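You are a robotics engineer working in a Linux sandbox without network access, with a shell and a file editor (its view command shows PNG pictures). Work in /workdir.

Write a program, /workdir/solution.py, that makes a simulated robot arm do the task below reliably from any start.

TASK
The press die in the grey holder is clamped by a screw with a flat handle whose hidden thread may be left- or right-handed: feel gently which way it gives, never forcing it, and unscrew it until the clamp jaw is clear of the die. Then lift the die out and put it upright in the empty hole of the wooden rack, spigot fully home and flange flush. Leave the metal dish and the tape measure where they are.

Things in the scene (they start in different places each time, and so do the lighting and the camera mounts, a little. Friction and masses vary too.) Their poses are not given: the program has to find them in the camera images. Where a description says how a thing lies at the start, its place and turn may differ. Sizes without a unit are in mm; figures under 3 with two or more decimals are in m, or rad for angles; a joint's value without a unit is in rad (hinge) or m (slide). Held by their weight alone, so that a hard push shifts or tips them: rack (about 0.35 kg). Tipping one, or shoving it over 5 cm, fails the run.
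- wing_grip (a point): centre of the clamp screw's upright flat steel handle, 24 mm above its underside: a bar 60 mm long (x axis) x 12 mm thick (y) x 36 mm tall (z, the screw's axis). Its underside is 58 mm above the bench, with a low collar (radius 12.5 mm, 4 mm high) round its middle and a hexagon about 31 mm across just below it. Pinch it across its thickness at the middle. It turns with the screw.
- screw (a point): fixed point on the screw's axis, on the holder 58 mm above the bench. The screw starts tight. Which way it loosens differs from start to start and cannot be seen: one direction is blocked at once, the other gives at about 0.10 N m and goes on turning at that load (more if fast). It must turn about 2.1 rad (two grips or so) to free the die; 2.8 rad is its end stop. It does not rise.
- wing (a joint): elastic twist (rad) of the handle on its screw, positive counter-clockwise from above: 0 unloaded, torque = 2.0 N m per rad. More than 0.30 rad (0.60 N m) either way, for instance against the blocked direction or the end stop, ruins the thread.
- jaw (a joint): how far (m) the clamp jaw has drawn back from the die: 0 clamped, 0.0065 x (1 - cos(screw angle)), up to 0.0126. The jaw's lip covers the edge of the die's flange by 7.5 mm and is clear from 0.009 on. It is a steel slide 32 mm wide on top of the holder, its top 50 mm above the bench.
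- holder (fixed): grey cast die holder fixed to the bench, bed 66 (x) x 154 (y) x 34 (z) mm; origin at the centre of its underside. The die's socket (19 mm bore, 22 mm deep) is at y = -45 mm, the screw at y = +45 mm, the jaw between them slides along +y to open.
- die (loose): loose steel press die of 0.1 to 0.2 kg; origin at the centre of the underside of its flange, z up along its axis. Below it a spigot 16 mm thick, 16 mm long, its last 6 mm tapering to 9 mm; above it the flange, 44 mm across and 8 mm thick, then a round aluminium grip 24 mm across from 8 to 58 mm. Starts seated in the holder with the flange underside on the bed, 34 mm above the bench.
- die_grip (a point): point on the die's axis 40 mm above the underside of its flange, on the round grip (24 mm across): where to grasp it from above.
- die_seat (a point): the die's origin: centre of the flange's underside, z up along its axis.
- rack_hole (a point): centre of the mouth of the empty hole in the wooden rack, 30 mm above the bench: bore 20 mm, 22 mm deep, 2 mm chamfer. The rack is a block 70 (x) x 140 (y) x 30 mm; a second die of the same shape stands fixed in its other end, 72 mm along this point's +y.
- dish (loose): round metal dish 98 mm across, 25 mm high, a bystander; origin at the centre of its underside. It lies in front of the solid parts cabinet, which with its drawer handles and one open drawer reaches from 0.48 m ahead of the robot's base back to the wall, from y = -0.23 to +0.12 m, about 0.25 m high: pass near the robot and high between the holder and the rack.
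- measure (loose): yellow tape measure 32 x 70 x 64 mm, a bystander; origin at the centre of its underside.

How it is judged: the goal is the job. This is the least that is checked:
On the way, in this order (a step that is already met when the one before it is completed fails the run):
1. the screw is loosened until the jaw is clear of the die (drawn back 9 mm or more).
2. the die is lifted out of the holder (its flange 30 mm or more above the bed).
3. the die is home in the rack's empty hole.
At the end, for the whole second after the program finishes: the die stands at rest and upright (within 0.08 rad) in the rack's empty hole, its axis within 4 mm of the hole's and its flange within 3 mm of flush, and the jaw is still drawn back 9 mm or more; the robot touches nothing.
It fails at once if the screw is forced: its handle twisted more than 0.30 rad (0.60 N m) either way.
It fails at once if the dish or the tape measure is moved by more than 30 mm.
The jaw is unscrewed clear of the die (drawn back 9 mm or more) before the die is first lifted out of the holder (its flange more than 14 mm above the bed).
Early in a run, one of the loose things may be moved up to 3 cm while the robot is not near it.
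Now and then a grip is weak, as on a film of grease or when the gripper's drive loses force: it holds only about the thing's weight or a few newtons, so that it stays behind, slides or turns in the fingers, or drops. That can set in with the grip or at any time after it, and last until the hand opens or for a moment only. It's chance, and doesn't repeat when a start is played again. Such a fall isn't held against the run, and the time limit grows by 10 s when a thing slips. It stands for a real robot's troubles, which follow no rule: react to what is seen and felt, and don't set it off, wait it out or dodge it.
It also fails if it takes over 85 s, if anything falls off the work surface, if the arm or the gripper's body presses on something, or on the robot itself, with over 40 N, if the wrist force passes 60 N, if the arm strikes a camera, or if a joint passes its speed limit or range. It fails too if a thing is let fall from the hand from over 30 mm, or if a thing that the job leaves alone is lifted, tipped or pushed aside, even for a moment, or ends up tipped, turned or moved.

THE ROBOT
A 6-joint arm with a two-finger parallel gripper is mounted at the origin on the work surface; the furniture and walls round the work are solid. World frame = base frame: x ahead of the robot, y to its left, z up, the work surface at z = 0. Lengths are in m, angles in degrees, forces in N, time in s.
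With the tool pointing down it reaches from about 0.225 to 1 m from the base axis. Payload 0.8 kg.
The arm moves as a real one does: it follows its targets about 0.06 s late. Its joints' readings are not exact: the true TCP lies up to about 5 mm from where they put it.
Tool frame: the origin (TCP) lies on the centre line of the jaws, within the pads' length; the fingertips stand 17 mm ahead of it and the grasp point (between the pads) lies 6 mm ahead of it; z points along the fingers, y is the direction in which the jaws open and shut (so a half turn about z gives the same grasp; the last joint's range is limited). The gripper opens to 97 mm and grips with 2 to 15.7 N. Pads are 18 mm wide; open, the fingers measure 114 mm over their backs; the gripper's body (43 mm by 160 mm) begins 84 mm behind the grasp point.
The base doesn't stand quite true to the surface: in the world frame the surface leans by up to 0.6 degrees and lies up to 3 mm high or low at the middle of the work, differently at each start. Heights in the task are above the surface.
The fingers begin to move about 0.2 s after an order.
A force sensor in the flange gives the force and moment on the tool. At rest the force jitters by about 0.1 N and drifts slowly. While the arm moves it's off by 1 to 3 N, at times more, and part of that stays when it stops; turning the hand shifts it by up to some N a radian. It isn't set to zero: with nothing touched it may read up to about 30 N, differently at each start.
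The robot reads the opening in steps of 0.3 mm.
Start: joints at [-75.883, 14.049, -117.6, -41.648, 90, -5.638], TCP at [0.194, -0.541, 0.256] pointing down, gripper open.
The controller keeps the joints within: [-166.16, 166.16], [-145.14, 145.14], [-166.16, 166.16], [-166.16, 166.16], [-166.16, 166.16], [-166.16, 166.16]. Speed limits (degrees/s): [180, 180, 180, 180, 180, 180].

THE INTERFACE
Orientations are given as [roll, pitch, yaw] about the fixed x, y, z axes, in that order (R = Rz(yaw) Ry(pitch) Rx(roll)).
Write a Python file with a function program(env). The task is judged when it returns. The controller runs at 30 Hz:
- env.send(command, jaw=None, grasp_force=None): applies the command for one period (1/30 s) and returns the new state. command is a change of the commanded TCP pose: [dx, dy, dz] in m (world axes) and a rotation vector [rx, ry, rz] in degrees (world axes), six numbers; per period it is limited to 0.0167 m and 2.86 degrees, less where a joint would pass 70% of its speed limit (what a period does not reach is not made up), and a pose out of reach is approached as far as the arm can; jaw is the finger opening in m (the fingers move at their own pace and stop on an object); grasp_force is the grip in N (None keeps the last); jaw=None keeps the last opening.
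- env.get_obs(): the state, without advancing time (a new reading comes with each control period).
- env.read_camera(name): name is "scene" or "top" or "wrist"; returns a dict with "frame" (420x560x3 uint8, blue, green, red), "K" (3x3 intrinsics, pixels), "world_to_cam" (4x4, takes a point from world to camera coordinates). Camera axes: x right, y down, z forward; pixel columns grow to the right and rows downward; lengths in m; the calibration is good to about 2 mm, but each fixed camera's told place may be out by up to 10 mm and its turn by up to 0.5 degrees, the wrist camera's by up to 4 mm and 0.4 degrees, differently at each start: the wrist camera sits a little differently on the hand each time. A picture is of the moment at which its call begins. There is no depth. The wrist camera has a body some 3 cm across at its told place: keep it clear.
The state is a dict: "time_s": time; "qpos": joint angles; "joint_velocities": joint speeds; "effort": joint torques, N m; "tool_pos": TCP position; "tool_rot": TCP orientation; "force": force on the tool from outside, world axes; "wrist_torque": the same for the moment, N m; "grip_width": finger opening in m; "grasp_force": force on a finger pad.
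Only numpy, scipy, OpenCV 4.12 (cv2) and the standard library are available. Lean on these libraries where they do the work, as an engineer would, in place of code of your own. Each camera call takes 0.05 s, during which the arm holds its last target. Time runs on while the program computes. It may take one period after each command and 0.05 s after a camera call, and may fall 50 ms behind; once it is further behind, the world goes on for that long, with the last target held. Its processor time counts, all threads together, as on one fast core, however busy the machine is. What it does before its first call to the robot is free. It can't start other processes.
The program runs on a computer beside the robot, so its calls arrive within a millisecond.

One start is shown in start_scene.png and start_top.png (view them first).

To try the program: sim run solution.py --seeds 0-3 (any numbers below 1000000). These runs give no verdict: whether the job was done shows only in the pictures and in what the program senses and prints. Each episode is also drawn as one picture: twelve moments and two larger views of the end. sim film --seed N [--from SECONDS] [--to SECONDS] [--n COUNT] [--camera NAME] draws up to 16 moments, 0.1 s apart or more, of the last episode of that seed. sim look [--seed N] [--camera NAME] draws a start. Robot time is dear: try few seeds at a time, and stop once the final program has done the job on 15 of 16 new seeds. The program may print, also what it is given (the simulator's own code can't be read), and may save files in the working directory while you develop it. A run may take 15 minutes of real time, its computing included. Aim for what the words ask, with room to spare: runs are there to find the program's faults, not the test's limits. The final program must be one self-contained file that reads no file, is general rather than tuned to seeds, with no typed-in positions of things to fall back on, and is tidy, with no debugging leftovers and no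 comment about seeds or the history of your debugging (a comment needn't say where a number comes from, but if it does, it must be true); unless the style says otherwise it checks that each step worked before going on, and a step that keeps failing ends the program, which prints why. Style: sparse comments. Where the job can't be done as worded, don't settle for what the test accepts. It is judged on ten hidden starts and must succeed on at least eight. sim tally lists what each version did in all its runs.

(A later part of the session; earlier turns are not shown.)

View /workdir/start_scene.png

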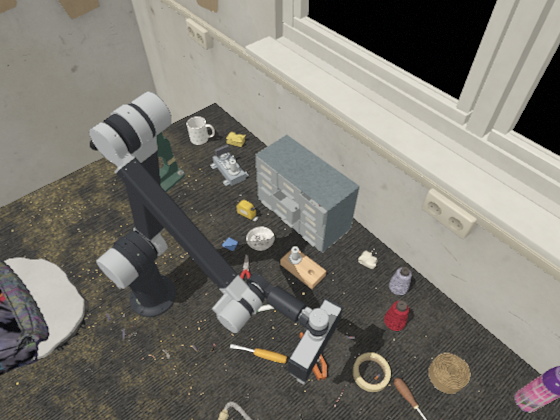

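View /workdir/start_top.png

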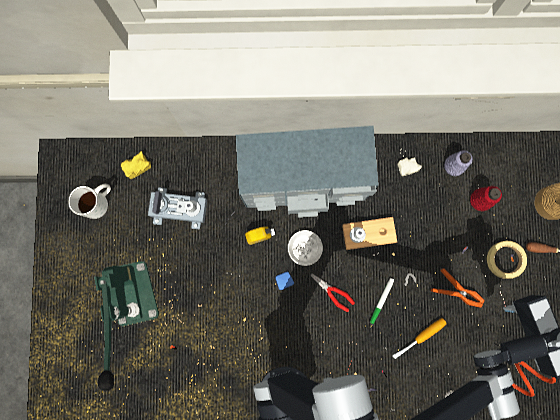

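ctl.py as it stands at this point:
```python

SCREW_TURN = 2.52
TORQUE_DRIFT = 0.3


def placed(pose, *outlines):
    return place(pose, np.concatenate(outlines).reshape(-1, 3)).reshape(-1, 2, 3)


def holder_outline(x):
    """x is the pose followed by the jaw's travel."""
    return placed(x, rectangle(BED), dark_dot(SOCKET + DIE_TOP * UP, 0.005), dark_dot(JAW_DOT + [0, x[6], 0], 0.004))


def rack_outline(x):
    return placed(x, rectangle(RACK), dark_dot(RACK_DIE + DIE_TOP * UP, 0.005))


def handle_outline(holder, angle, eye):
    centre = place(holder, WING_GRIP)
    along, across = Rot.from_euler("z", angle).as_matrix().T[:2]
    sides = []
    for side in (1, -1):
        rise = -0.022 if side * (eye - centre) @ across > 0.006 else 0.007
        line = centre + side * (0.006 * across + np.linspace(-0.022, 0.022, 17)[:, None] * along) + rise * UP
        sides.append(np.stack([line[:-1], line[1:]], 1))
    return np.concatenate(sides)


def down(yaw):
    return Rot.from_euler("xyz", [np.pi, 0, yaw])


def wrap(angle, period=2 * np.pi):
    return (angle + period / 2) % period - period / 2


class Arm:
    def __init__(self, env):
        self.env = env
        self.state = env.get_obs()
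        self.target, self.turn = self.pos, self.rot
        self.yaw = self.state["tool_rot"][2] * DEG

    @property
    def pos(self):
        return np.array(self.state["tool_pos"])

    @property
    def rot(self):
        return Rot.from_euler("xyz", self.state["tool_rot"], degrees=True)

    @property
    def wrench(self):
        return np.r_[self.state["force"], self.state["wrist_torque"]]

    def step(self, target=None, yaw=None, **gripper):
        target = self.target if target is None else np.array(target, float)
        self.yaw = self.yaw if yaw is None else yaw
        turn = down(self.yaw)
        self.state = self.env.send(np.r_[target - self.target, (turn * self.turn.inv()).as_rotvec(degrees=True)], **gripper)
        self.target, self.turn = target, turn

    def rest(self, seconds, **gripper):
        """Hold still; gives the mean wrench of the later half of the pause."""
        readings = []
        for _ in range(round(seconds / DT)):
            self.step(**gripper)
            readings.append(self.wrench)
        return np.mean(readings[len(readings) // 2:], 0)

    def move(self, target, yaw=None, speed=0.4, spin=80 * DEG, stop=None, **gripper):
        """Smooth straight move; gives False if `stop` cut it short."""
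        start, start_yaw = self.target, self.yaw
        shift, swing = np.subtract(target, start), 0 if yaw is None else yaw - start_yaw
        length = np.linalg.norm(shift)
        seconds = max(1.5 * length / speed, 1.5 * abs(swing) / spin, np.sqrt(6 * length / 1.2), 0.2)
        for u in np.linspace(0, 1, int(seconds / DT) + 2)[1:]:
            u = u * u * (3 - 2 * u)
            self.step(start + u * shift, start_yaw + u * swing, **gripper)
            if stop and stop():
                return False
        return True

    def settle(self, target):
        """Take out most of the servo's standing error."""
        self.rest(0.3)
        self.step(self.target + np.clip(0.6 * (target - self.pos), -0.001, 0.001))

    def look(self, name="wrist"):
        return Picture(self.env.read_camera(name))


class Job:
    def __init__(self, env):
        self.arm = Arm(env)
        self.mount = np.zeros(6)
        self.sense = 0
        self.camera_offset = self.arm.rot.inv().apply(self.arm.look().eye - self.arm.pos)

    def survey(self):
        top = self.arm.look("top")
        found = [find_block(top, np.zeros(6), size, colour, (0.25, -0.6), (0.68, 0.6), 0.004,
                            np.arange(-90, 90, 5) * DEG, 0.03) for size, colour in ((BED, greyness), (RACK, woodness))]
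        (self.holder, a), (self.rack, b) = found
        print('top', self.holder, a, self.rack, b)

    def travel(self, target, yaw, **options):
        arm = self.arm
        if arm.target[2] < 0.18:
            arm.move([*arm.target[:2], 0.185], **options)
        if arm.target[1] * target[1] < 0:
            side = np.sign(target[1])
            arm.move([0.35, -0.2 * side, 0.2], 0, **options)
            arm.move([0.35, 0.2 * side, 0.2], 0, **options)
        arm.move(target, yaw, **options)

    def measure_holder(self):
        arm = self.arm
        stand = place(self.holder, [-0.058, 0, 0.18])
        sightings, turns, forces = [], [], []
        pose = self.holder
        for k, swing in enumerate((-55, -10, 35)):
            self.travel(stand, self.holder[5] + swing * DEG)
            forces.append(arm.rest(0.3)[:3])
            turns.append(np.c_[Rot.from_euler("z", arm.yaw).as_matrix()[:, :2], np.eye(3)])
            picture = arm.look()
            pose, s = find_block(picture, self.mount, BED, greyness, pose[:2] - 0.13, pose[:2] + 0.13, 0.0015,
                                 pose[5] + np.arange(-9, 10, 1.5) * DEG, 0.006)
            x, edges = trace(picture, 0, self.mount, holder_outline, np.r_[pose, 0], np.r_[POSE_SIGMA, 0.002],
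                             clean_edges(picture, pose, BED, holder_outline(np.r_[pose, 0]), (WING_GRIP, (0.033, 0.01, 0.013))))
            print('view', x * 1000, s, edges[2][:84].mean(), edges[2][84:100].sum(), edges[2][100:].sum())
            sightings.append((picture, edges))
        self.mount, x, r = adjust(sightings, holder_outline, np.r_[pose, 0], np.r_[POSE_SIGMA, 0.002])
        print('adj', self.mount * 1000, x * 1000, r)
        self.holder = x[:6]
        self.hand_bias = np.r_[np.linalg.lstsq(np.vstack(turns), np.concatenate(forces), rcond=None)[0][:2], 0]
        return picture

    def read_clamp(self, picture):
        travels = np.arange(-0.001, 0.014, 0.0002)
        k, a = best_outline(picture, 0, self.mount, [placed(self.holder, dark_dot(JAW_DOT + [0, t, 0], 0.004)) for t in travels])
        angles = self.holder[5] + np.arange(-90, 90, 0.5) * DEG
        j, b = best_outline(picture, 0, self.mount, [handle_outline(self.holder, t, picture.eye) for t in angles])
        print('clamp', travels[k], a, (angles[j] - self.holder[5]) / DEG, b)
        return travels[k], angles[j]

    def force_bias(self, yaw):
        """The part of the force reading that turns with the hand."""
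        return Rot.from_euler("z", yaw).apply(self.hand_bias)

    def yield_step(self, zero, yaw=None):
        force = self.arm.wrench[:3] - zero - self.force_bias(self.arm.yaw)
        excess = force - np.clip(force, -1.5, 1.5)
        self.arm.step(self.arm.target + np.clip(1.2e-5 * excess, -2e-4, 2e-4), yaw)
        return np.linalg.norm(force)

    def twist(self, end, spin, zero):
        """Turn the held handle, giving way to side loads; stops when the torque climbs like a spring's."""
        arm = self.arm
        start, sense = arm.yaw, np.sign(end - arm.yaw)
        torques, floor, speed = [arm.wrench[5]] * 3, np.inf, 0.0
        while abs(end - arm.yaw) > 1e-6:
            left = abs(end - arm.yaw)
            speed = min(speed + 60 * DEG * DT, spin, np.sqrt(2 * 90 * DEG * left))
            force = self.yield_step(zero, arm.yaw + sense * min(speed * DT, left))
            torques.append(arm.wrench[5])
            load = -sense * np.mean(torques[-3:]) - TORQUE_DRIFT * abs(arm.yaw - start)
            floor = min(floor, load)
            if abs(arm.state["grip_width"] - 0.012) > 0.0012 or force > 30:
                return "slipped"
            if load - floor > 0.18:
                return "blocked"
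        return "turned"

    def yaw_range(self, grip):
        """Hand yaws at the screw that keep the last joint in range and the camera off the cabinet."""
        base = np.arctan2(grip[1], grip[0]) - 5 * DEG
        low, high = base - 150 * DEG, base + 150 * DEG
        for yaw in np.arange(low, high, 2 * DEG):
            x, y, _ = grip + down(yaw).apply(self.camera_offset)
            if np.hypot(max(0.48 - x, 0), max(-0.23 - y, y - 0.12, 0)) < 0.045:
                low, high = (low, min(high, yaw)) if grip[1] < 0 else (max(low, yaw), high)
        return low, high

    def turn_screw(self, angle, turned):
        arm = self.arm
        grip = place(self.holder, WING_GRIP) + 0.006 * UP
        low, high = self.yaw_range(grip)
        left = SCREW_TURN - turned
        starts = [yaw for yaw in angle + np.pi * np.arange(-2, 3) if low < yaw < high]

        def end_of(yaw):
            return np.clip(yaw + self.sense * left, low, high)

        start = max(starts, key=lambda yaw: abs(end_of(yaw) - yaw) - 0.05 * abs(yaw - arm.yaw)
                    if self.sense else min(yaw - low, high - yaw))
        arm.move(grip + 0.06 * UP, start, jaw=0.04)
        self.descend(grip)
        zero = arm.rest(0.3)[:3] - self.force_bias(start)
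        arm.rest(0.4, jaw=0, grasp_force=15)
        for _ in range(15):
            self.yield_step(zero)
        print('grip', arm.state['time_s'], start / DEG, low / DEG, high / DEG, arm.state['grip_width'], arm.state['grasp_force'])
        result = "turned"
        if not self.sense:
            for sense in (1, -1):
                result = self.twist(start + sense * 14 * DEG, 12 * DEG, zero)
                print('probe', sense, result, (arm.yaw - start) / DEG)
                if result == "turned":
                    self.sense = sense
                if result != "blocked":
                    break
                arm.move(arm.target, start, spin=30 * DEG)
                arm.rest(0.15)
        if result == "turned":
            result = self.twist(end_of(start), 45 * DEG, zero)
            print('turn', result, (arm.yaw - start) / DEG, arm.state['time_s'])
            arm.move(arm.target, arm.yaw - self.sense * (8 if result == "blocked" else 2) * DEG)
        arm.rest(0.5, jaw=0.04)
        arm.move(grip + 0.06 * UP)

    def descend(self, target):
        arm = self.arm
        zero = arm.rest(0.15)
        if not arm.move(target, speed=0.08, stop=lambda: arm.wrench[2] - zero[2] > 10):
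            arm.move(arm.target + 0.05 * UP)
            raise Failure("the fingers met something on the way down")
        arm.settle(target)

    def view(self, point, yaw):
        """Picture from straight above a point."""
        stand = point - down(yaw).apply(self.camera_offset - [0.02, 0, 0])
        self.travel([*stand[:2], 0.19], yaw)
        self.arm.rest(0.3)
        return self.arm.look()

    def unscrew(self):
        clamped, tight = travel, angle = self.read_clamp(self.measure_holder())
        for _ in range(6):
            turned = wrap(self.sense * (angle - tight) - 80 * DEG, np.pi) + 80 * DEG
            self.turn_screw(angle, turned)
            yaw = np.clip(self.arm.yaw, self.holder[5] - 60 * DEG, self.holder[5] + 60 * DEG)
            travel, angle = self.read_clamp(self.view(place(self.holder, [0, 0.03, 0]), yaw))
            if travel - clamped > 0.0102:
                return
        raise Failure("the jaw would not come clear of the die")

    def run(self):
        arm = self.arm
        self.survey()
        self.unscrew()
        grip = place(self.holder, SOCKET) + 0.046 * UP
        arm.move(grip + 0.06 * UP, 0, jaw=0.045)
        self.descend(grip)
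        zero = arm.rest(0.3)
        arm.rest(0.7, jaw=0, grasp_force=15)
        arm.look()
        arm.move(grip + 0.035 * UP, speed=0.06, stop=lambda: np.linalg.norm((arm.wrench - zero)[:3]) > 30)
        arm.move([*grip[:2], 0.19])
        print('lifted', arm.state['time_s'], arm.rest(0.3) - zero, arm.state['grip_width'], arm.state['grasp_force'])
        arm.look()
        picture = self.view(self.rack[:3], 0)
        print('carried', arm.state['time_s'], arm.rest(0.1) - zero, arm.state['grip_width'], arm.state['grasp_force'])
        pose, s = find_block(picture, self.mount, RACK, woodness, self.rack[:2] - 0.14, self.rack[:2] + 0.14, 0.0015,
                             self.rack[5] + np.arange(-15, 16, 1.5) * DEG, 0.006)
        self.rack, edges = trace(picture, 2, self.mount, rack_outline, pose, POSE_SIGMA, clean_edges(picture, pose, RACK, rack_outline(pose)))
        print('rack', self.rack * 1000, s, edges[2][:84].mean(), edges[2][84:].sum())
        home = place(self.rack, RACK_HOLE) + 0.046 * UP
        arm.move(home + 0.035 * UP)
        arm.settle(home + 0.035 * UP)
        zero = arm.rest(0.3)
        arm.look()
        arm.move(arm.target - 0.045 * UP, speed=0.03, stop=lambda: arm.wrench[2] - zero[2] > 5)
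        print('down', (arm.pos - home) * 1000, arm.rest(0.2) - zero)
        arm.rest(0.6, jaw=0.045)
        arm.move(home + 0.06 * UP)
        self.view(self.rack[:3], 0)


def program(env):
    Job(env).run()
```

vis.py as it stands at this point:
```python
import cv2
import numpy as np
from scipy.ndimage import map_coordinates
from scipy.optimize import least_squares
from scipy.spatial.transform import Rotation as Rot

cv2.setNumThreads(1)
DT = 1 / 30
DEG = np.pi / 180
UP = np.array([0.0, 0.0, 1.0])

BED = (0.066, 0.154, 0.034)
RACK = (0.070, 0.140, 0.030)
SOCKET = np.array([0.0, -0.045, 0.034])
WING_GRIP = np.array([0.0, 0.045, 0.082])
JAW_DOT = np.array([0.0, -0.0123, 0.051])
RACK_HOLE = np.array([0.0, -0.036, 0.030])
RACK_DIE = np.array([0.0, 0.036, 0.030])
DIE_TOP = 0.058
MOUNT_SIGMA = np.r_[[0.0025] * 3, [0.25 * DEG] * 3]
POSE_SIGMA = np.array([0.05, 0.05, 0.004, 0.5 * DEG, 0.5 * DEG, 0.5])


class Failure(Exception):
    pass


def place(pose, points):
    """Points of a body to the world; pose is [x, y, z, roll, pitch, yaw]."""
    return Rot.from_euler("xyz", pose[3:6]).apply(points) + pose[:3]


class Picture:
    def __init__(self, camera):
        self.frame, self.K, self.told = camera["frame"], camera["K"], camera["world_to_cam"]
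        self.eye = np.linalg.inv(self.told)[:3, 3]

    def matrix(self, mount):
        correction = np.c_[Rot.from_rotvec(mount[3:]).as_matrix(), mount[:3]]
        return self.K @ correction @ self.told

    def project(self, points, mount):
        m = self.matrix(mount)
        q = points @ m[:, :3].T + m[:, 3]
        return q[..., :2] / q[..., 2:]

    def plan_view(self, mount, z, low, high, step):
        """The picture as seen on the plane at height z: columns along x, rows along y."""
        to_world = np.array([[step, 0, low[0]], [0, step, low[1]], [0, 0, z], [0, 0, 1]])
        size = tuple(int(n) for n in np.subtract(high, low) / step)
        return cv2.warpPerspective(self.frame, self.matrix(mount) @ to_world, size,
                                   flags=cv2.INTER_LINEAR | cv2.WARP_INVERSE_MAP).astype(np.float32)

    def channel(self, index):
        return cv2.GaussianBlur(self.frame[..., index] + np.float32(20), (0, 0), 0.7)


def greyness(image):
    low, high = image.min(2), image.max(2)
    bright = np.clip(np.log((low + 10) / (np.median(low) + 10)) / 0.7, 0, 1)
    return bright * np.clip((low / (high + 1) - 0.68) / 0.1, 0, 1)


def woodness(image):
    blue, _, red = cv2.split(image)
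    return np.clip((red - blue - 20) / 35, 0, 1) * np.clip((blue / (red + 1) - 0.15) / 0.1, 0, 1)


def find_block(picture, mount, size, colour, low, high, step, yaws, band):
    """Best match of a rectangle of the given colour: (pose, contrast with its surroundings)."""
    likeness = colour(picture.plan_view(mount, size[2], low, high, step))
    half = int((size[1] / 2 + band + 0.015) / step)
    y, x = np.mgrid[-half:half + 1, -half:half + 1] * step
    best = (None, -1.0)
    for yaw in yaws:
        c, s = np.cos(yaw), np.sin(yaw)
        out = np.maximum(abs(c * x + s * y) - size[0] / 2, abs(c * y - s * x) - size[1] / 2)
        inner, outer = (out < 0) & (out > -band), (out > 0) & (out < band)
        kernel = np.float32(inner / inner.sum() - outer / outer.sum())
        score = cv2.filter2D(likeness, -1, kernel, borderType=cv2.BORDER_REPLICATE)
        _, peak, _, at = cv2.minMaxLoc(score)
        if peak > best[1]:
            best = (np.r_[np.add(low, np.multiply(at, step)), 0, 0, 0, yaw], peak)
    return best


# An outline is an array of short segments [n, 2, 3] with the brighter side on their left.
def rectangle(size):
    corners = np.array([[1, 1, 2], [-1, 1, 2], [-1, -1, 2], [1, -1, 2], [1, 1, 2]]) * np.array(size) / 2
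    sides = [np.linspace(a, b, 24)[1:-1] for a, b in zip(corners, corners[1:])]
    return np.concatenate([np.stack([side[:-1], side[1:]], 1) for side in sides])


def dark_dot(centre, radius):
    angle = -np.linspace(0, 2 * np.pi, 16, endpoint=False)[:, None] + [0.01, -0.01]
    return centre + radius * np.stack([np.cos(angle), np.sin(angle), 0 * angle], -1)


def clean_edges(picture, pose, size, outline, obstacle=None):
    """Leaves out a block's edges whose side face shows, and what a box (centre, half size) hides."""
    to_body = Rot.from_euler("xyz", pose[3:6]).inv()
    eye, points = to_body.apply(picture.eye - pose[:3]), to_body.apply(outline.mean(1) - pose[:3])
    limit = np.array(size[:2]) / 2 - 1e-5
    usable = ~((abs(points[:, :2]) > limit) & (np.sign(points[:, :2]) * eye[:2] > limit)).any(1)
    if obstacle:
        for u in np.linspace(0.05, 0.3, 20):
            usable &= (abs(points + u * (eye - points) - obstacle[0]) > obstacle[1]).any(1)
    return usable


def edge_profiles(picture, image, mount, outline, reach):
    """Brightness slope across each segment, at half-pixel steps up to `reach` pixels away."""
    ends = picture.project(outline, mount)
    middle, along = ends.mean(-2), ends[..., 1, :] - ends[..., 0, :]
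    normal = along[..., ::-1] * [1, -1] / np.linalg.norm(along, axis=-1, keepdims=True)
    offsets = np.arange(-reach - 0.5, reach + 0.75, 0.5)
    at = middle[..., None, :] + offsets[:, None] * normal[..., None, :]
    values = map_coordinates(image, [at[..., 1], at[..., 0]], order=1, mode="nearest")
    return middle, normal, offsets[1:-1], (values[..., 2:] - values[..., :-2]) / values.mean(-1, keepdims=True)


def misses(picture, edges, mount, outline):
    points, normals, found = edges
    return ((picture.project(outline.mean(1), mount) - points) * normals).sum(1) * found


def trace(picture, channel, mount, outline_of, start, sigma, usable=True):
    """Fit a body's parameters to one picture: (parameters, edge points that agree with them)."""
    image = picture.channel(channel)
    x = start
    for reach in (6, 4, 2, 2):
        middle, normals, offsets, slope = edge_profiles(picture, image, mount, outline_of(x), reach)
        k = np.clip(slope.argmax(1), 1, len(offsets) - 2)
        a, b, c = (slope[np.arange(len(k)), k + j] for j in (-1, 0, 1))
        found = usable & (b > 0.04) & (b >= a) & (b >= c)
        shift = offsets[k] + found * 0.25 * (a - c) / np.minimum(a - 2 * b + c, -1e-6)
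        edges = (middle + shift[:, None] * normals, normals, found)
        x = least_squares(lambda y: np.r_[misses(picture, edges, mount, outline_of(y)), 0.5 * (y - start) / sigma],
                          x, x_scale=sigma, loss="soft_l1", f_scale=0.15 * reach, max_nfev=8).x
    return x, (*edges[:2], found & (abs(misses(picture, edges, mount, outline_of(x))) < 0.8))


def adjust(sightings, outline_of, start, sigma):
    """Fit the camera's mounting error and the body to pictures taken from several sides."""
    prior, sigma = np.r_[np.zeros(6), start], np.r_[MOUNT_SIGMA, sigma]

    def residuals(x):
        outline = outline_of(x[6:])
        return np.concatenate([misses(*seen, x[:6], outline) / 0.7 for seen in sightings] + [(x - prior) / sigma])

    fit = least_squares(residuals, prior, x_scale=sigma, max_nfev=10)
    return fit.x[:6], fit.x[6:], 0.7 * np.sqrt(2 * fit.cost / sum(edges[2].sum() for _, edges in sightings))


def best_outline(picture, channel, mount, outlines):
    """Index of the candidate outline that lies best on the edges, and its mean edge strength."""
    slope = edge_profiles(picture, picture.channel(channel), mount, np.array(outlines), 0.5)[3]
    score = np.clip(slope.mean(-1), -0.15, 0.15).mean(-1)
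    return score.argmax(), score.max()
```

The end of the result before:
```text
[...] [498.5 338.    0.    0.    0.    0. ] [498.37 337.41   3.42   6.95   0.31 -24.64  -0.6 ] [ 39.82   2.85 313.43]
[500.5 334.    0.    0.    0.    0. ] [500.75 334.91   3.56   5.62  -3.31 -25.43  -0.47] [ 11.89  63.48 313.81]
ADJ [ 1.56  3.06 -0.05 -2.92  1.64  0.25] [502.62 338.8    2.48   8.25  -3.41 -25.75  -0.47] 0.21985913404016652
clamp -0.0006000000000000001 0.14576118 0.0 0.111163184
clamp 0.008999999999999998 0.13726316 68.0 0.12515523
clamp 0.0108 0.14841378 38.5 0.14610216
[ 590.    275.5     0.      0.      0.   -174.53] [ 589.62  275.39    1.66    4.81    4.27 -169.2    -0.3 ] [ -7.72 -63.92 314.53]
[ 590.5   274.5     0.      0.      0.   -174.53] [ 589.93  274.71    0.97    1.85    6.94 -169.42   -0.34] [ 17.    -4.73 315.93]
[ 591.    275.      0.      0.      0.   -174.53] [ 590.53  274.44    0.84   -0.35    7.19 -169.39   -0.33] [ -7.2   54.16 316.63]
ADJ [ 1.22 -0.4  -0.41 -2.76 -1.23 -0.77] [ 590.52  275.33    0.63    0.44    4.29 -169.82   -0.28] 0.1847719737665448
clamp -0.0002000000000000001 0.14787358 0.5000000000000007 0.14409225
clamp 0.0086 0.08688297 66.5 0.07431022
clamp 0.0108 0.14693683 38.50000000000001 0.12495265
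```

```bash
cd /workdir; cat > t6.py <<'E'
import pickle,glob,cv2,numpy as np
D=pickle.load(open(sorted(glob.glob('d/p0*'))[0],'rb'))
out=[]
for n,(u0,v0,w,h) in (('top',(40,150,200,270)),('scene',(60,80,200,170))):
    c=D[n]; im=cv2.resize(cv2.convertScaleAbs(c['frame'],alpha=1.6),None,fx=4,fy=4,interpolation=cv2.INTER_CUBIC)
    out.append(cv2.copyMakeBorder(im[v0*4:(v0+h)*4,u0*4:(u0+w)*4],0,(270-h)*4,0,0,0))
cv2.imwrite('m.png',np.hstack(out))
E
python3 t6.py; sim film --seed 5 --from 33 --to 40 --n 4 --camera wrist;  sim film --seed 5 --from 33 --to 40 --n 4 --camera scene
```

View /workdir/m.png

```text
picture: /workdir/pics/part_0_5.png
picture: /workdir/pics/part_1_5.png
```

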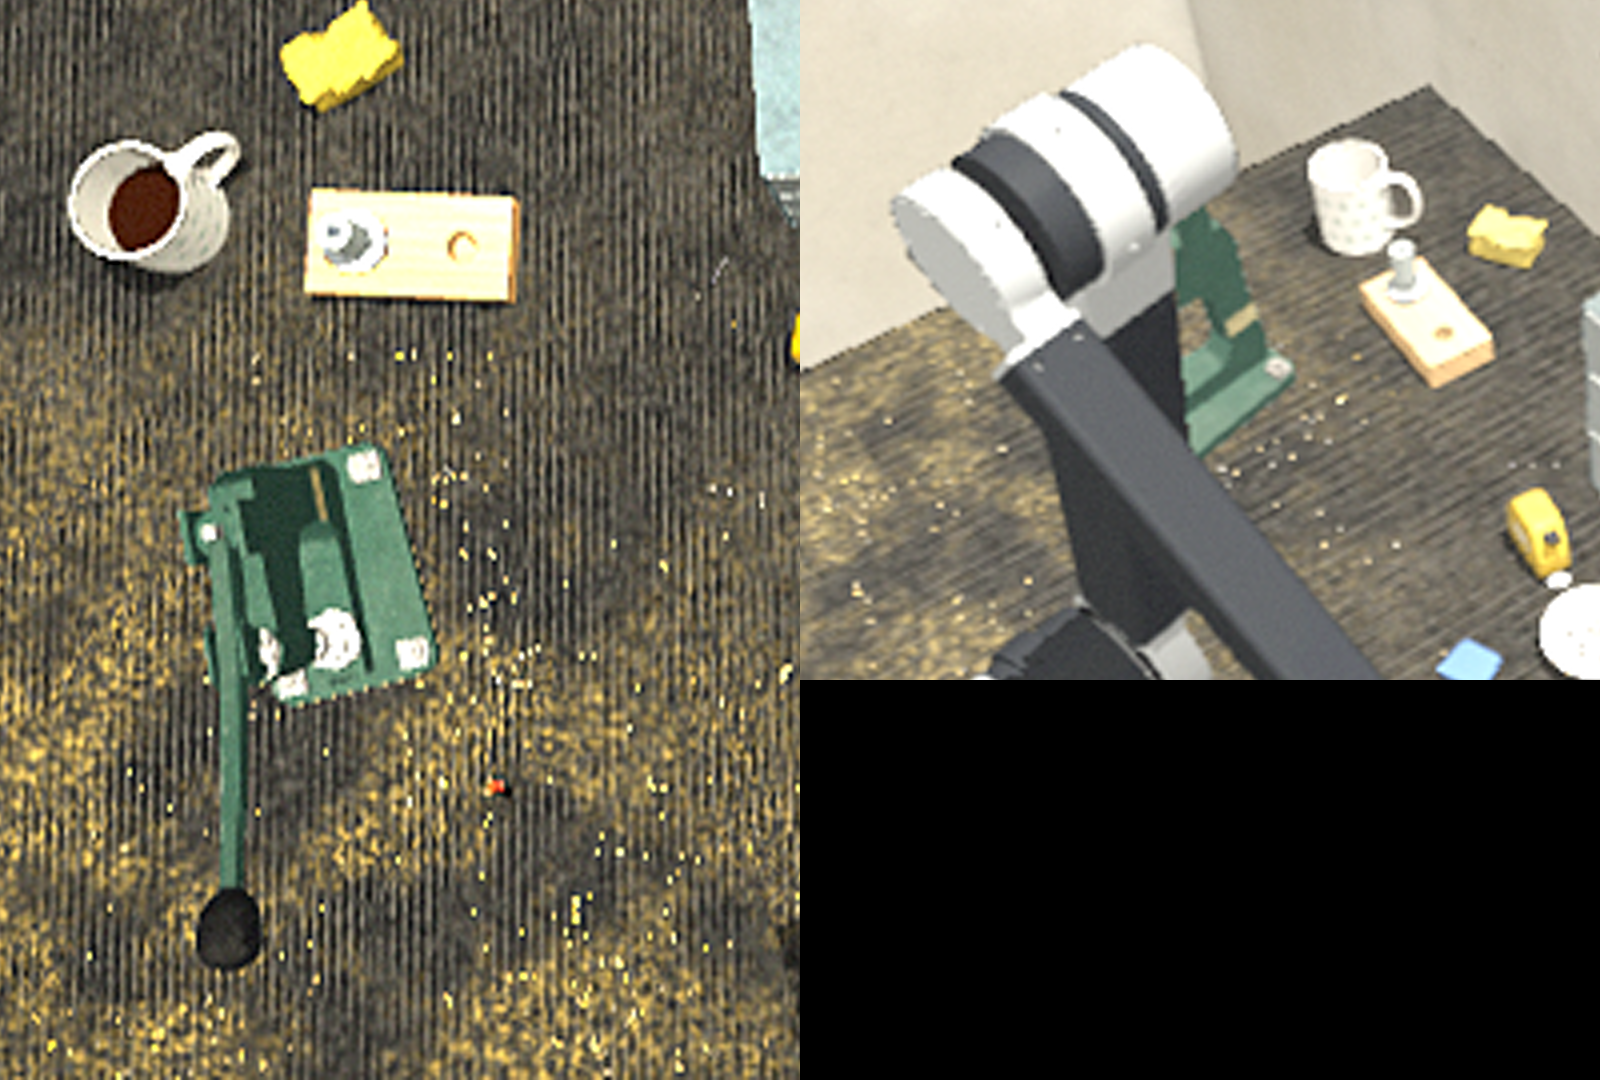

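```bash
cd /workdir; cat > ctl.py <<'E'


def placed(pose, *outlines):
    return place(pose, np.concatenate(outlines).reshape(-1, 3)).reshape(-1, 2, 3)


def holder_outline(x):
    """x is the pose followed by the jaw's travel."""
    return placed(x, rectangle(BED), dark_dot(SOCKET + DIE_TOP * UP, DIE_DOT), jaw_outline(x[6]))


def jaw_outline(travel):
    return dark_dot(JAW_DOT + [0, travel, 0], 0.004)


def rack_outline(pose):
    return placed(pose, rectangle(RACK), dark_dot(RACK_DIE + DIE_TOP * UP, DIE_DOT))


def handle_outline(centre, angle, eye):
    along, across = np.array([[np.cos(angle), np.sin(angle), 0], [-np.sin(angle), np.cos(angle), 0]])
    sides = []
    for side in (1, -1):
        rise = -0.022 if side * (eye - centre) @ across > 0.006 else 0.007
        line = centre + side * (0.006 * across + np.linspace(-0.022, 0.022, 17)[:, None] * along) + rise * UP
        sides.append(np.stack([line[:-1], line[1:]], 1))
    return np.concatenate(sides)


def down(yaw):
    return Rot.from_euler("xyz", [np.pi, 0, yaw])


def wrap(angle, period):
    return (angle + period / 2) % period - period / 2


class Arm:
    def __init__(self, env):
        self.env = env
        self.state = env.get_obs()
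        self.target, self.turn = self.pos, self.rot
        self.yaw = self.state["tool_rot"][2] * DEG

    @property
    def pos(self):
        return np.array(self.state["tool_pos"])

    @property
    def rot(self):
        return Rot.from_euler("xyz", self.state["tool_rot"], degrees=True)

    @property
    def wrench(self):
        return np.r_[self.state["force"], self.state["wrist_torque"]]

    @property
    def width(self):
        return self.state["grip_width"]

    def step(self, target=None, yaw=None, **gripper):
        target = self.target if target is None else np.array(target, float)
        self.yaw = self.yaw if yaw is None else yaw
        turn = down(self.yaw)
        command = np.r_[target - self.target, (turn * self.turn.inv()).as_rotvec(degrees=True)]
        self.state = self.env.send(command, **gripper)
        self.target, self.turn = target, turn

    def rest(self, seconds, **gripper):
        """Hold still; gives the mean wrench of the later half of the pause."""
        readings = []
        for _ in range(round(seconds / DT)):
            self.step(**gripper)
            readings.append(self.wrench)
        return np.mean(readings[len(readings) // 2:], 0)

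    def move(self, target, yaw=None, via=None, speed=0.4, spin=80 * DEG, stop=None, **gripper):
        """Smooth move, straight or bent towards `via`; gives False if `stop` cut it short."""
        start, start_yaw = self.target, self.yaw
        swing = 0 if yaw is None else yaw - start_yaw
        u = np.linspace(0, 1, 100)[:, None]
        path = start + u * (target - start) if via is None else via + (1 - u) ** 3 * (start - via) + u ** 3 * (target - via)
        run = np.r_[0, np.cumsum(np.linalg.norm(np.diff(path, axis=0), axis=1) + 1e-9)]
        seconds = max(1.5 * run[-1] / speed, 1.5 * abs(swing) / spin, np.sqrt(6 * run[-1] / 1.2), 0.2)
        for u in np.linspace(0, 1, int(seconds / DT) + 2)[1:]:
            u = u * u * (3 - 2 * u)
            self.step([np.interp(u * run[-1], run, axis) for axis in path.T], start_yaw + u * swing, **gripper)
            if stop and stop():
                return False
        return True

    def travel(self, target, yaw, **options):
        """Move high up, passing near the base if the cabinet is in between."""
        if self.target[2] < 0.12 and not self.move(np.r_[self.target[:2], 0.15], **options):
            return False
        via = PASS if self.target[1] * target[1] < 0 else None
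        return self.move(target, yaw, via, **options)

    def settle(self, target):
        """Take out most of the servo's standing error."""
        self.rest(0.3)
        self.step(self.target + np.clip(0.6 * (target - self.pos), -0.001, 0.001))

    def lower(self, target, speed, limit):
        """Go down until something pushes back; gives False if that happened before the target."""
        zero = self.rest(0.15)[2]
        return self.move(target, speed=speed, stop=lambda: self.wrench[2] - zero > limit)

    def look(self, name="wrist"):
        return Picture(self.env.read_camera(name))


class Job:
    def __init__(self, env):
        self.arm = Arm(env)
        self.camera_offset = self.arm.rot.inv().apply(self.arm.look().eye - self.arm.pos)
        self.mount = np.zeros(6)
        self.hand_bias = np.zeros(3)
        self.sense = 0
        top = self.arm.look("top")
        self.holder = self.spot(top, "holder", BED, greyness)
        self.rack = self.spot(top, "rack", RACK, woodness)

    def spot(self, top, name, size, colour):
        pose, contrast = find_block(top, np.zeros(6), size, colour, (0.25, -0.6), (0.68, 0.6), 0.004,
                                    np.arange(-90, 90, 5) * DEG, 0.03)
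        print('top', name, pose, contrast)
        if contrast < 0.3:
            raise Failure(f"the {name} is not in the top camera's picture")
        return pose

    def refind(self, picture, pose, size, colour):
        return find_block(picture, self.mount, size, colour, pose[:2] - 0.14, pose[:2] + 0.14, 0.0015,
                          pose[5] + np.arange(-15, 16, 1.5) * DEG, 0.006)[0]

    def view(self, point, yaw, **options):
        """Picture from above a point."""
        stand = point - down(yaw).apply(self.camera_offset - [0.03, 0, 0])
        self.arm.travel(np.r_[stand[:2], 0.19], yaw, **options)
        self.arm.rest(0.25)
        return self.arm.look()

    def find_dot(self, picture, centres):
        """The dark dot on top of the die, among the given places; None if it is at none of them."""
        k, strength = best_outline(picture, 0, self.mount, centres[:, None, None] + dark_dot(np.zeros(3), DIE_DOT))
        print('dot', strength)
        return centres[k] if strength > 0.075 else None

    def seated_die(self, picture, seat):
        """Where the die's top is if it stands in the given hole, else None."""
        shifts = np.mgrid[-12:13, -12:13, 0:1].reshape(3, -1).T * 0.00025
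        return self.find_dot(picture, seat + DIE_TOP * UP + shifts)

    # The clamp

    def measure_holder(self):
        """Three pictures with only the hand turned give the holder, the camera's mounting and the force bias."""
        arm = self.arm
        sigma = np.r_[POSE_SIGMA, 0.002]
        for _ in range(3):
            stand, yaw = place(self.holder, [-0.058, 0, 0.18]), self.holder[5]
            sightings, turns, forces = [], [], []
            for swing in (-55, -10, 35):
                arm.travel(stand, yaw + swing * DEG)
                forces.append(arm.rest(0.3)[:3])
                turns.append(np.c_[Rot.from_euler("z", arm.yaw).as_matrix()[:, :2], np.eye(3)])
                picture = arm.look()
                x = np.r_[self.refind(picture, self.holder, BED, greyness), 0]
                usable = clean_edges(picture, x, BED, holder_outline(x), (WING_GRIP, (0.033, 0.01, 0.013)))
                x, edges = trace(picture, 0, self.mount, holder_outline, x, sigma, usable)
                sightings.append((picture, edges))
            mount, x, scatter = adjust(sightings, holder_outline, x, sigma)
            backing = min(edges[2].mean() for _, edges in sightings)
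            print('adj', mount * 1000, x * 1000, scatter, backing)
            self.holder = x[:6]
            if scatter < 0.45 and backing > 0.35:
                self.mount = mount
                self.hand_bias[:2] = np.linalg.lstsq(np.vstack(turns), np.concatenate(forces), rcond=None)[0][:2]
                return picture
        raise Failure("the holder could not be measured")

    def read_clamp(self, picture):
        """The jaw's travel and the handle's direction."""
        travels = np.arange(-0.002, 0.014, 0.0002)
        outlines = [placed(self.holder, jaw_outline(t) + [x, 0, 0]) for t in travels for x in (0, -0.0005, 0.0005)]
        k, jaw_strength = best_outline(picture, 0, self.mount, outlines)
        angles, centre = np.arange(0, 180) * DEG, place(self.holder, WING_GRIP)
        outlines = np.array([handle_outline(centre, angle, picture.eye) for angle in angles])
        shifts = np.mgrid[-1:2, -1:2, 0:1].reshape(3, -1, 1, 1, 1).T * 0.0006
        j, handle_strength = best_outline(picture, 0, self.mount, np.concatenate(outlines + shifts.reshape(-1, 1, 1, 1, 3)))
        print('clamp', travels[k // 3], jaw_strength, wrap(angles[j % 180] - self.holder[5], np.pi) / DEG, handle_strength)
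        if min(jaw_strength, 1.5 * handle_strength) < 0.06:
            return None
        return travels[k // 3], angles[j % 180]

    def inspect_clamp(self, picture=None):
        yaw = self.holder[5] + np.clip(self.arm.yaw - self.holder[5], -40 * DEG, 40 * DEG)
        others = (self.view(place(self.holder, [0, 0.03, 0]), y) for y in (yaw, self.holder[5], 2 * self.holder[5] - yaw))
        for picture in chain([picture] if picture else [], others):
            reading = self.read_clamp(picture)
            if reading:
                return reading
        raise Failure("the jaw and the handle could not be made out")

    def yield_step(self, zero, yaw=None):
        """One period of giving way to the force on the hand."""
        arm = self.arm
        force = arm.wrench[:3] - zero - Rot.from_euler("z", arm.yaw).apply(self.hand_bias)
        excess = force - np.clip(force, -1.5, 1.5)
        arm.step(arm.target + np.clip(1.2e-5 * excess, -2e-4, 2e-4), yaw)
        return np.linalg.norm(force)

    def twist(self, end, spin, zero):
        """Turn the held handle; stops when the torque climbs faster than the sensor's bias can."""
        arm = self.arm
        start, sense = arm.yaw, np.sign(end - arm.yaw)
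        torques, floor, speed = [arm.wrench[5]] * 3, np.inf, 0.0
        while (left := abs(end - arm.yaw)) > 1e-6:
            speed = min(speed + 60 * DEG * DT, spin, np.sqrt(2 * 90 * DEG * left))
            force = self.yield_step(zero, arm.yaw + sense * min(speed * DT, left))
            torques.append(arm.wrench[5])
            load = -sense * np.mean(torques[-3:]) - TORQUE_DRIFT * abs(arm.yaw - start)
            floor = min(floor, load)
            if abs(arm.width - 0.012) > 0.0012 or force > 30:
                return "slipped"
            if load - floor > BLOCKED_TORQUE:
                return "blocked"
        return "turned"

    def feel_thread(self, zero):
        """Try a small turn each way until one gives."""
        arm, start = self.arm, self.arm.yaw
        for sense in (1, -1):
            result = self.twist(start + sense * 14 * DEG, 12 * DEG, zero)
            print('probe', sense, result, (arm.yaw - start) / DEG)
            if result == "turned":
                self.sense = sense
                break
            arm.move(arm.target, start, spin=30 * DEG)
            arm.rest(0.15)
            if result == "slipped":
                break

    def yaw_range(self, grip):
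        """Hand yaws at the screw that keep the last joint in range and the camera off the cabinet."""
        base = np.arctan2(grip[1], grip[0]) - 5 * DEG
        low, high = base - 150 * DEG, base + 150 * DEG
        for yaw in np.arange(low, high, 2 * DEG):
            if cabinet_gap(grip + down(yaw).apply(self.camera_offset)) < 0.045:
                low, high = (low, min(high, yaw)) if grip[1] < 0 else (max(low, yaw), high)
        return low, high

    def turn_screw(self, angle, left):
        """One grip on the handle, turning it by up to `left`."""
        arm = self.arm
        grip = place(self.holder, WING_GRIP) + PADS * UP
        low, high = self.yaw_range(grip)

        def end_of(yaw):
            return np.clip(yaw + self.sense * left, low, high)

        def merit(yaw):
            return abs(end_of(yaw) - yaw) - 0.05 * abs(yaw - arm.yaw) if self.sense else min(yaw - low, high - yaw)

        start = max((yaw for yaw in angle + np.pi * np.arange(-2, 3) if low < yaw < high), key=merit)
        arm.move(grip + 0.07 * UP, start, jaw=0.04)
        if arm.lower(grip, 0.1, 10):
            arm.settle(grip)
            zero = arm.rest(0.2)[:3] - Rot.from_euler("z", start).apply(self.hand_bias)
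            arm.rest(0.4, jaw=0, grasp_force=15)
            for _ in range(12):
                self.yield_step(zero)
            print('grip', arm.state['time_s'], start / DEG, low / DEG, high / DEG, arm.width, arm.state['grasp_force'])
            if not self.sense:
                self.feel_thread(zero)
            if self.sense:
                result = self.twist(end_of(start), 45 * DEG, zero)
                print('turn', result, (arm.yaw - start) / DEG, arm.state['time_s'])
                arm.move(arm.target, arm.yaw - self.sense * (8 if result == "blocked" else 2) * DEG)
            arm.rest(0.45, jaw=0.04)
        arm.move(grip + 0.07 * UP)

    def unscrew(self):
        clamped, tight = travel, angle = self.inspect_clamp(self.measure_holder())
        turned = 0
        for _ in range(6):
            self.turn_screw(angle, SCREW_TURN - turned)
            travel, angle = self.inspect_clamp()
            if travel - clamped > 0.0102:
                return
            turned = wrap(self.sense * (angle - tight) - 80 * DEG, np.pi) + 80 * DEG
            if turned < 5 * DEG:
                self.sense = 0
        raise Failure("the jaw would not come clear of the die")

    # The die

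    def holding(self):
        return abs(self.arm.width - 0.024) < 0.003

    def held_top(self, picture):
        """The top of the upright held die, relative to the TCP."""
        shifts = np.mgrid[0:1, -2:3, -70:21].reshape(3, -1).T * 0.0005
        top = self.find_dot(picture, self.arm.pos + 0.012 * UP + shifts)
        return None if top is None else top - self.arm.pos

    def run(self):
        arm = self.arm
        self.unscrew()
        grip = place(self.holder, SOCKET) + 0.046 * UP
        arm.move(grip + 0.06 * UP, 0, jaw=0.045)
        arm.lower(grip, 0.1, 10)
        arm.settle(grip)
        zero = arm.rest(0.2)
        arm.rest(0.7, jaw=0, grasp_force=15)
        print(self.held_top(arm.look()))
        arm.move(grip + 0.035 * UP, speed=0.06, stop=lambda: np.linalg.norm((arm.wrench - zero)[:3]) > 30)
        print('lifted', arm.state['time_s'], arm.rest(0.1) - zero, arm.state['grip_width'], arm.state['grasp_force'], self.held_top(arm.look()))
        stand = place(self.rack, RACK_HOLE) * [1, 1, 0] + [-0.03, 0, 0.21]
        arm.travel(stand, 0)
        arm.rest(0.25)
        picture = arm.look()
        print('carried', arm.state['time_s'], arm.rest(0.1) - zero, arm.state['grip_width'], arm.state['grasp_force'], self.held_top(picture))
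        pose = self.refind(picture, self.rack, RACK, woodness)
        self.rack, edges = trace(picture, 2, self.mount, rack_outline, pose, POSE_SIGMA, clean_edges(picture, pose, RACK, rack_outline(pose)))
        print('rack', self.rack * 1000, edges[2][:84].mean(), edges[2][84:].sum())
        home = place(self.rack, RACK_HOLE) + 0.046 * UP
        arm.move(home + 0.035 * UP)
        arm.settle(home + 0.035 * UP)
        print(self.held_top(arm.look()))
        arm.lower(arm.target - 0.045 * UP, 0.03, 5)
        print('down', (arm.pos - home) * 1000, arm.rest(0.2) - zero)
        arm.rest(0.6, jaw=0.045)
        arm.travel(stand, 0)
        arm.rest(.25)
        seat = place(self.rack, RACK_HOLE)
        top = self.seated_die(arm.look(), seat)
        print('END', None if top is None else top - seat)


def cabinet_gap(point):
    return np.hypot(max(0.48 - point[0], 0), max(-0.23 - point[1], point[1] - 0.12, 0))


def program(env):
    Job(env).run()
E
sed -i 's/^import cv2/from itertools import chain\n\nimport cv2/; s/^DIE_TOP = 0.058/DIE_TOP = 0.058\nDIE_DOT = 0.005\nPADS = 0.006\nPASS = np.array([0.24, 0.0, 0.2])\nSCREW_TURN = 2.52\nTORQUE_DRIFT = 0.3\nBLOCKED_TORQUE = 0.18/' vis.py
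cat vis.py ctl.py wrap.py > dev.py; sim run dev.py --seeds 10-15
```

```text
seed 10: ran (50.63 s, 0.18 s of it while the program computed)
  peaks (forces smoothed over 0.04 s; joint_speed as a share of its limit): {'wrist_N': 13.64, 'joint_speed': 0.49}
  printed:
    top holder [ 0.578  0.268  0.     0.     0.    -0.436] 0.7308898568153381
    top rack [ 0.442 -0.336  0.     0.     0.     0.175] 0.7893414497375488
    adj [-1.077  2.494  0.757 -1.493 -2.946 -0.492] [ 576.9    270.716    2.173    3.875    8.223 -409.321   -0.189] 0.19749616152778904 0.6724137931034483
    clamp -0.0005999999999999994 0.15 0.4523372725371777 0.1356898
    grip 9.7 -22.999999999999993 -127.3832785127237 172.6167214872763 0.012110000000000001 14.999625831842422
    probe 1 turned 14.0
    turn slipped 24.2 11.5667
    clamp -0.0003999999999999993 0.15 2.452337272537206 0.12396133
    grip 16.9167 -20.99999999999999 -127.3832785127237 172.6167214872763 0.012110000000000001 14.993138909339905
    probe 1 turned 14.0
    turn slipped 20.066666666666666 18.65
    clamp -0.0003999999999999993 0.1497335 2.452337272537206 0.12441941
    grip 24.0 -20.99999999999999 -127.3832785127237 172.6167214872763 0.012110000000000001 14.992842078208923
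    probe 1 turned 14.0
    turn slipped 20.066666666666666 25.7333
    clamp -0.0003999999999999993 0.14961962 2.452337272537206 0.12430123
    grip 31.0833 -20.99999999999999 -127.3832785127237 172.6167214872763 0.012110000000000001 14.989874213933945
    probe 1 turned 14.0
    turn slipped 20.066666666666666 32.8167
    clamp -0.0003999999999999993 0.14996198 2.452337272537206 0.12309691
    grip 38.1667 -20.99999999999999 -127.3832785127237 172.6167214872763 0.012110000000000001 14.988925158977509
    probe 1 turned 14.0
    turn slipped 22.0 39.9667
    clamp -0.0003999999999999993 0.14997734 2.452337272537206 0.123591185
    grip 45.3167 -20.99999999999999 -127.3832785127237 172.6167214872763 0.012110000000000001 14.995248913764954
    probe 1 turned 14.0
    turn slipped 20.066666666666666 47.05
    clamp -0.0003999999999999993 0.15 2.452337272537206 0.12366402
    Traceback (most recent call last):
      File "/workdir/dev.py", line 525, in program
        try: _program(r)
             ~~~~~~~~^^^
      File "/workdir/dev.py", line 513, in program
        Job(env).run()
        ~~~~~~~~~~~~^^
      File "/workdir/dev.py", line 476, in run
        self.unscrew()
        ~~~~~~~~~~~~^^
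      File "/workdir/dev.py", line 461, in unscrew
        raise Failure("the jaw would not come clear of the die")
    program.Failure: the jaw would not come clear of the die
    
    d/r_1799217928092.pk
seed 11: ran (41.5 s, 0.17 s of it while the program computed)
  peaks (forces smoothed over 0.04 s; joint_speed as a share of its limit): {'wrist_N': 18.17, 'joint_speed': 0.54}
  printed:
    top holder [ 0.434  0.312  0.     0.     0.    -0.611] 0.6672222018241882
    top rack [ 0.434 -0.412  0.     0.     0.    -0.175] 0.7751367688179016
    adj [ 1.85   3.037  0.942 -3.152  3.895  0.849] [ 444.647  321.01    -3.216    0.183   -3.745 -540.337   -0.534] 0.2139485160072717 0.7155172413793104
    clamp -0.0007999999999999995 0.13652027 -0.040960386800157275 0.14308783
    grip 9.6667 -31.000000000000004 -117.42298126509786 182.57701873490214 0.012110000000000001 15.00023066997528
    probe 1 blocked 13.000000000000018
    probe -1 turned -14.0
    turn turned -86.42298126509786 15.1
    clamp 0.005600000000000003 0.15 -83.04096038680017 0.14490658
    grip 22.75 66.0 -117.42298126509786 182.57701873490214 0.012110000000000001 14.943270832300186
    turn turned -61.385364372967466 24.6833
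    clamp 0.010600000000000005 0.14425868 38.959039613199835 0.14470293
    dot 0.1497033
    [0.    0.001 0.012]
    dot 0.14836487
    lifted 30.7833 [-0.083  0.247 -1.524 -0.008  0.004  0.002] 0.023528 14.998553842306137 [0.    0.001 0.012]
    dot 0.15
    carried 34.6333 [-0.058  0.648 -1.67  -0.008 -0.005  0.005] 0.023528 14.998652189970016 [0.    0.001 0.013]
    rack [ 442.807 -386.952    0.029    0.641   -7.099 -205.705] 0.75 16
    dot 0.14995937
    [0.    0.001 0.012]
    down [ 0.303  0.19  -0.656] [-1.455  1.727  8.719  0.22   0.209 -0.005]
    dot 0.15
    END [ 0.    -0.     0.058]
    d/r_1799217920408.pk
seed 12: ran (52.82 s, 0.27 s of it while the program computed)
  peaks (forces smoothed over 0.04 s; joint_speed as a share of its limit): {'wrist_N': 5.32, 'joint_speed': 0.5}
  printed:
    top holder [ 0.486 -0.384  0.     0.     0.    -0.349] 0.744080662727356
    top rack [ 0.518  0.348  0.     0.     0.    -0.262] 0.773705005645752
    adj [ 1.086 -0.97  -0.338 -1.798 -2.802 -1.223] [ 492.433 -390.327    7.994   -2.666  -12.97  -317.906   -0.133] 0.201329995196312 0.6810344827586207
    clamp -0.0003999999999999993 0.15 0.21464740191668574 0.15
    grip 7.5083 -18.0 -189.46781139970344 52.53218860029686 0.012110000000000001 14.995607435703278
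    probe 1 blocked 9.400000000000013
    probe -1 blocked -10.600000000000016
    clamp -0.00019999999999999922 0.15 -1.7853525980832916 0.15
    grip 15.6917 -20.000000000000004 -189.46781139970344 52.53218860029686 0.012110000000000001 14.989883601665497
    probe 1 blocked 9.800000000000013
    probe -1 blocked -8.200000000000012
    clamp -0.0003999999999999993 0.15 -2.7853525980832803 0.14994723
    grip 23.6083 -20.99999999999999 -189.46781139970344 52.53218860029686 0.012110000000000001 14.97980386018753
    probe 1 blocked 8.600000000000012
    probe -1 blocked -7.8000000000000105
    clamp -0.00019999999999999922 0.15 -2.7853525980832803 0.15
    grip 31.2917 -20.99999999999999 -189.46781139970344 52.53218860029686 0.012110000000000001 14.990034252405167
    probe 1 blocked 9.000000000000012
    probe -1 blocked -7.8000000000000105
    clamp -0.00019999999999999922 0.15 -2.7853525980832803 0.15
    grip 39.0417 -20.99999999999999 -189.46781139970344 52.53218860029686 0.012110000000000001 14.991186261177063
    probe 1 blocked 9.000000000000012
    probe -1 blocked -7.8000000000000105
    clamp -0.00019999999999999922 0.15 -2.7853525980832803 0.15
    grip 46.7917 -20.99999999999999 -189.46781139970344 52.53218860029686 0.012110000000000001 14.994199275970459
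    probe 1 blocked 8.600000000000012
    probe -1 blocked -8.200000000000012
    clamp -0.00019999999999999922 0.15 -2.7853525980832803 0.15
    Traceback (most recent call last):
      File "/workdir/dev.py", line 525, in program
        try: _program(r)
             ~~~~~~~~^^^
      File "/workdir/dev.py", line 513, in program
        Job(env).run()
        ~~~~~~~~~~~~^^
      File "/workdir/dev.py", line 476, in run
        self.unscrew()
        ~~~~~~~~~~~~^^
      File "/workdir/dev.py", line 461, in unscrew
        raise Failure("the jaw would not come clear of the die")
    program.Failure: the jaw would not come clear of the die
    
    d/r_1799217927978.pk
seed 13: stopped at 8.30 s: the arm or the gripper's body pressed on something with over 40 N (gripper body/arm wrist3 on parts_drawers_c33) (8.3 s, 0.35 s of it while the program computed)
  peaks (forces smoothed over 0.04 s; joint_speed as a share of its limit): {'wrist_N': 30.56, 'joint_speed': 0.49}
  printed:
    top holder [ 0.478 -0.332  0.     0.     0.    -0.524] 0.734135091304779
    top rack [ 0.474  0.284  0.     0.     0.    -0.349] 0.755444347858429
    adj [2.726 0.635 0.167 1.641 2.666 0.166] [ 471.745 -335.599    3.673   -0.086    0.8   -531.604   -0.154] 0.18490006589933505 0.6896551724137931
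    clamp -0.00019999999999999922 0.14915368 0.4586517617853446 0.13030742
    clamp 8.673617379884035e-19 0.14894283 0.4586517617853446 0.13297676
    d/r_1799217874026.pk
seed 14: ran (37.03 s, 0.33 s of it while the program computed)
  peaks (forces smoothed over 0.04 s; joint_speed as a share of its limit): {'wrist_N': 9.08, 'joint_speed': 0.46}
  printed:
    top holder [ 0.438 -0.28   0.     0.     0.     0.   ] 0.7329276204109192
    top rack [0.554 0.32  0.    0.    0.    0.175] 0.750456690788269
    adj [-13.011  20.678   6.546 110.99   34.546 -11.641] [ 427.933 -297.378    1.766  -12.714   87.034    5.188   -2.59 ] 7.6237444735984665 0.49137931034482757
    adj [ 2.28   1.851  0.588 -1.292 -2.585 -1.327] [ 442.016 -287.92     3.619   -5.672  -10.306   15.656   -0.057] 0.2104847226176934 0.7068965517241379
    clamp 8.673617379884035e-19 0.14323035 0.1029983607037202 0.14291546
    grip 15.5583 -179.0 -183.83284295870743 -31.832842958707214 0.012110000000000001 14.978175312280655
    probe 1 turned 13.999999999999995
    turn turned 144.38536437296744 20.325
    clamp 0.011600000000000006 0.13702264 -37.897001639296285 0.1374351
    dot 0.1451346
    [0.    0.    0.012]
    dot 0.14635736
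    lifted 26.525 [ 0.299  0.101 -1.711 -0.015 -0.005 -0.001] 0.023528 14.995559602975845 [0.    0.    0.013]
    dot 0.15
    carried 30.1417 [-0.285 -0.299 -1.717 -0.007 -0.009  0.002] 0.023528 14.995471090078354 [0.    0.    0.014]
    rack [581.287 312.18    2.727   2.132  -7.408 145.939] 1.0 16
    dot 0.15
    [0.    0.    0.013]
    down [ 1.04  -0.394 -0.371] [-1.746 -0.779  8.166 -0.065  0.373  0.003]
    dot 0.15
    END [0.    0.001 0.058]
    d/r_1799217938606.pk
seed 15: ran (41.28 s, 0.21 s of it while the program computed)
  peaks (forces smoothed over 0.04 s; joint_speed as a share of its limit): {'wrist_N': 19.75, 'joint_speed': 0.53}
  printed:
    top holder [ 0.414  0.272  0.     0.     0.    -0.524] 0.7018187642097473
    top rack [ 0.414 -0.444  0.     0.     0.    -0.087] 0.7802422046661377
    adj [-2.151 -0.554 -0.196 -5.669 -2.787 -0.364] [ 416.515  272.626    3.456   10.2      4.899 -510.814   -0.131] 0.1758499769368971 0.6810344827586207
    clamp -0.00019999999999999922 0.14714664 0.26748662274733126 0.14902031
    grip 9.5583 -29.000000000000004 -119.65587938076324 180.34412061923678 0.012110000000000001 14.99341830611229
    probe 1 blocked 13.74641016151379
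    probe -1 turned -14.0
    turn turned -90.65587938076322 15.1917
    clamp 0.006200000000000004 0.13466272 -87.73251337725269 0.14703327
    grip 22.8083 63.0 -119.65587938076324 180.34412061923678 0.012110000000000001 14.99868169426918
    turn turned -56.38536437296746 24.6083
    clamp 0.010800000000000006 0.14257726 39.26748662274732 0.13390645
    dot 0.15
    [0.    0.    0.011]
    dot 0.15
    lifted 30.675 [-0.052  0.072 -1.918  0.001  0.011  0.012] 0.023528 14.96038243174553 [0.    0.    0.011]
    dot 0.15
    carried 34.3917 [-0.276  0.599 -1.646 -0.009 -0.004  0.022] 0.023528 14.960263073444366 [0.    0.001 0.012]
    rack [ 438.701 -433.257   -0.897   10.576   -4.625  -75.266] 1.0 16
    dot 0.15
    [0.    0.    0.011]
    down [ 0.713 -0.471 -0.649] [-0.652  1.19   8.032  0.229  0.174  0.004]
    dot 0.15
    END [ 0.001 -0.001  0.058]
    d/r_1799217988550.pk
seed 10 drawn, picture: /workdir/pics/film_16_10.png
seed 11 drawn, picture: /workdir/pics/film_16_11.png
seed 12 drawn, picture: /workdir/pics/film_16_12.png
seed 13 drawn, picture: /workdir/pics/film_16_13.png
seed 14 drawn, picture: /workdir/pics/film_16_14.png
seed 15 drawn, picture: /workdir/pics/film_16_15.png
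6 run
```

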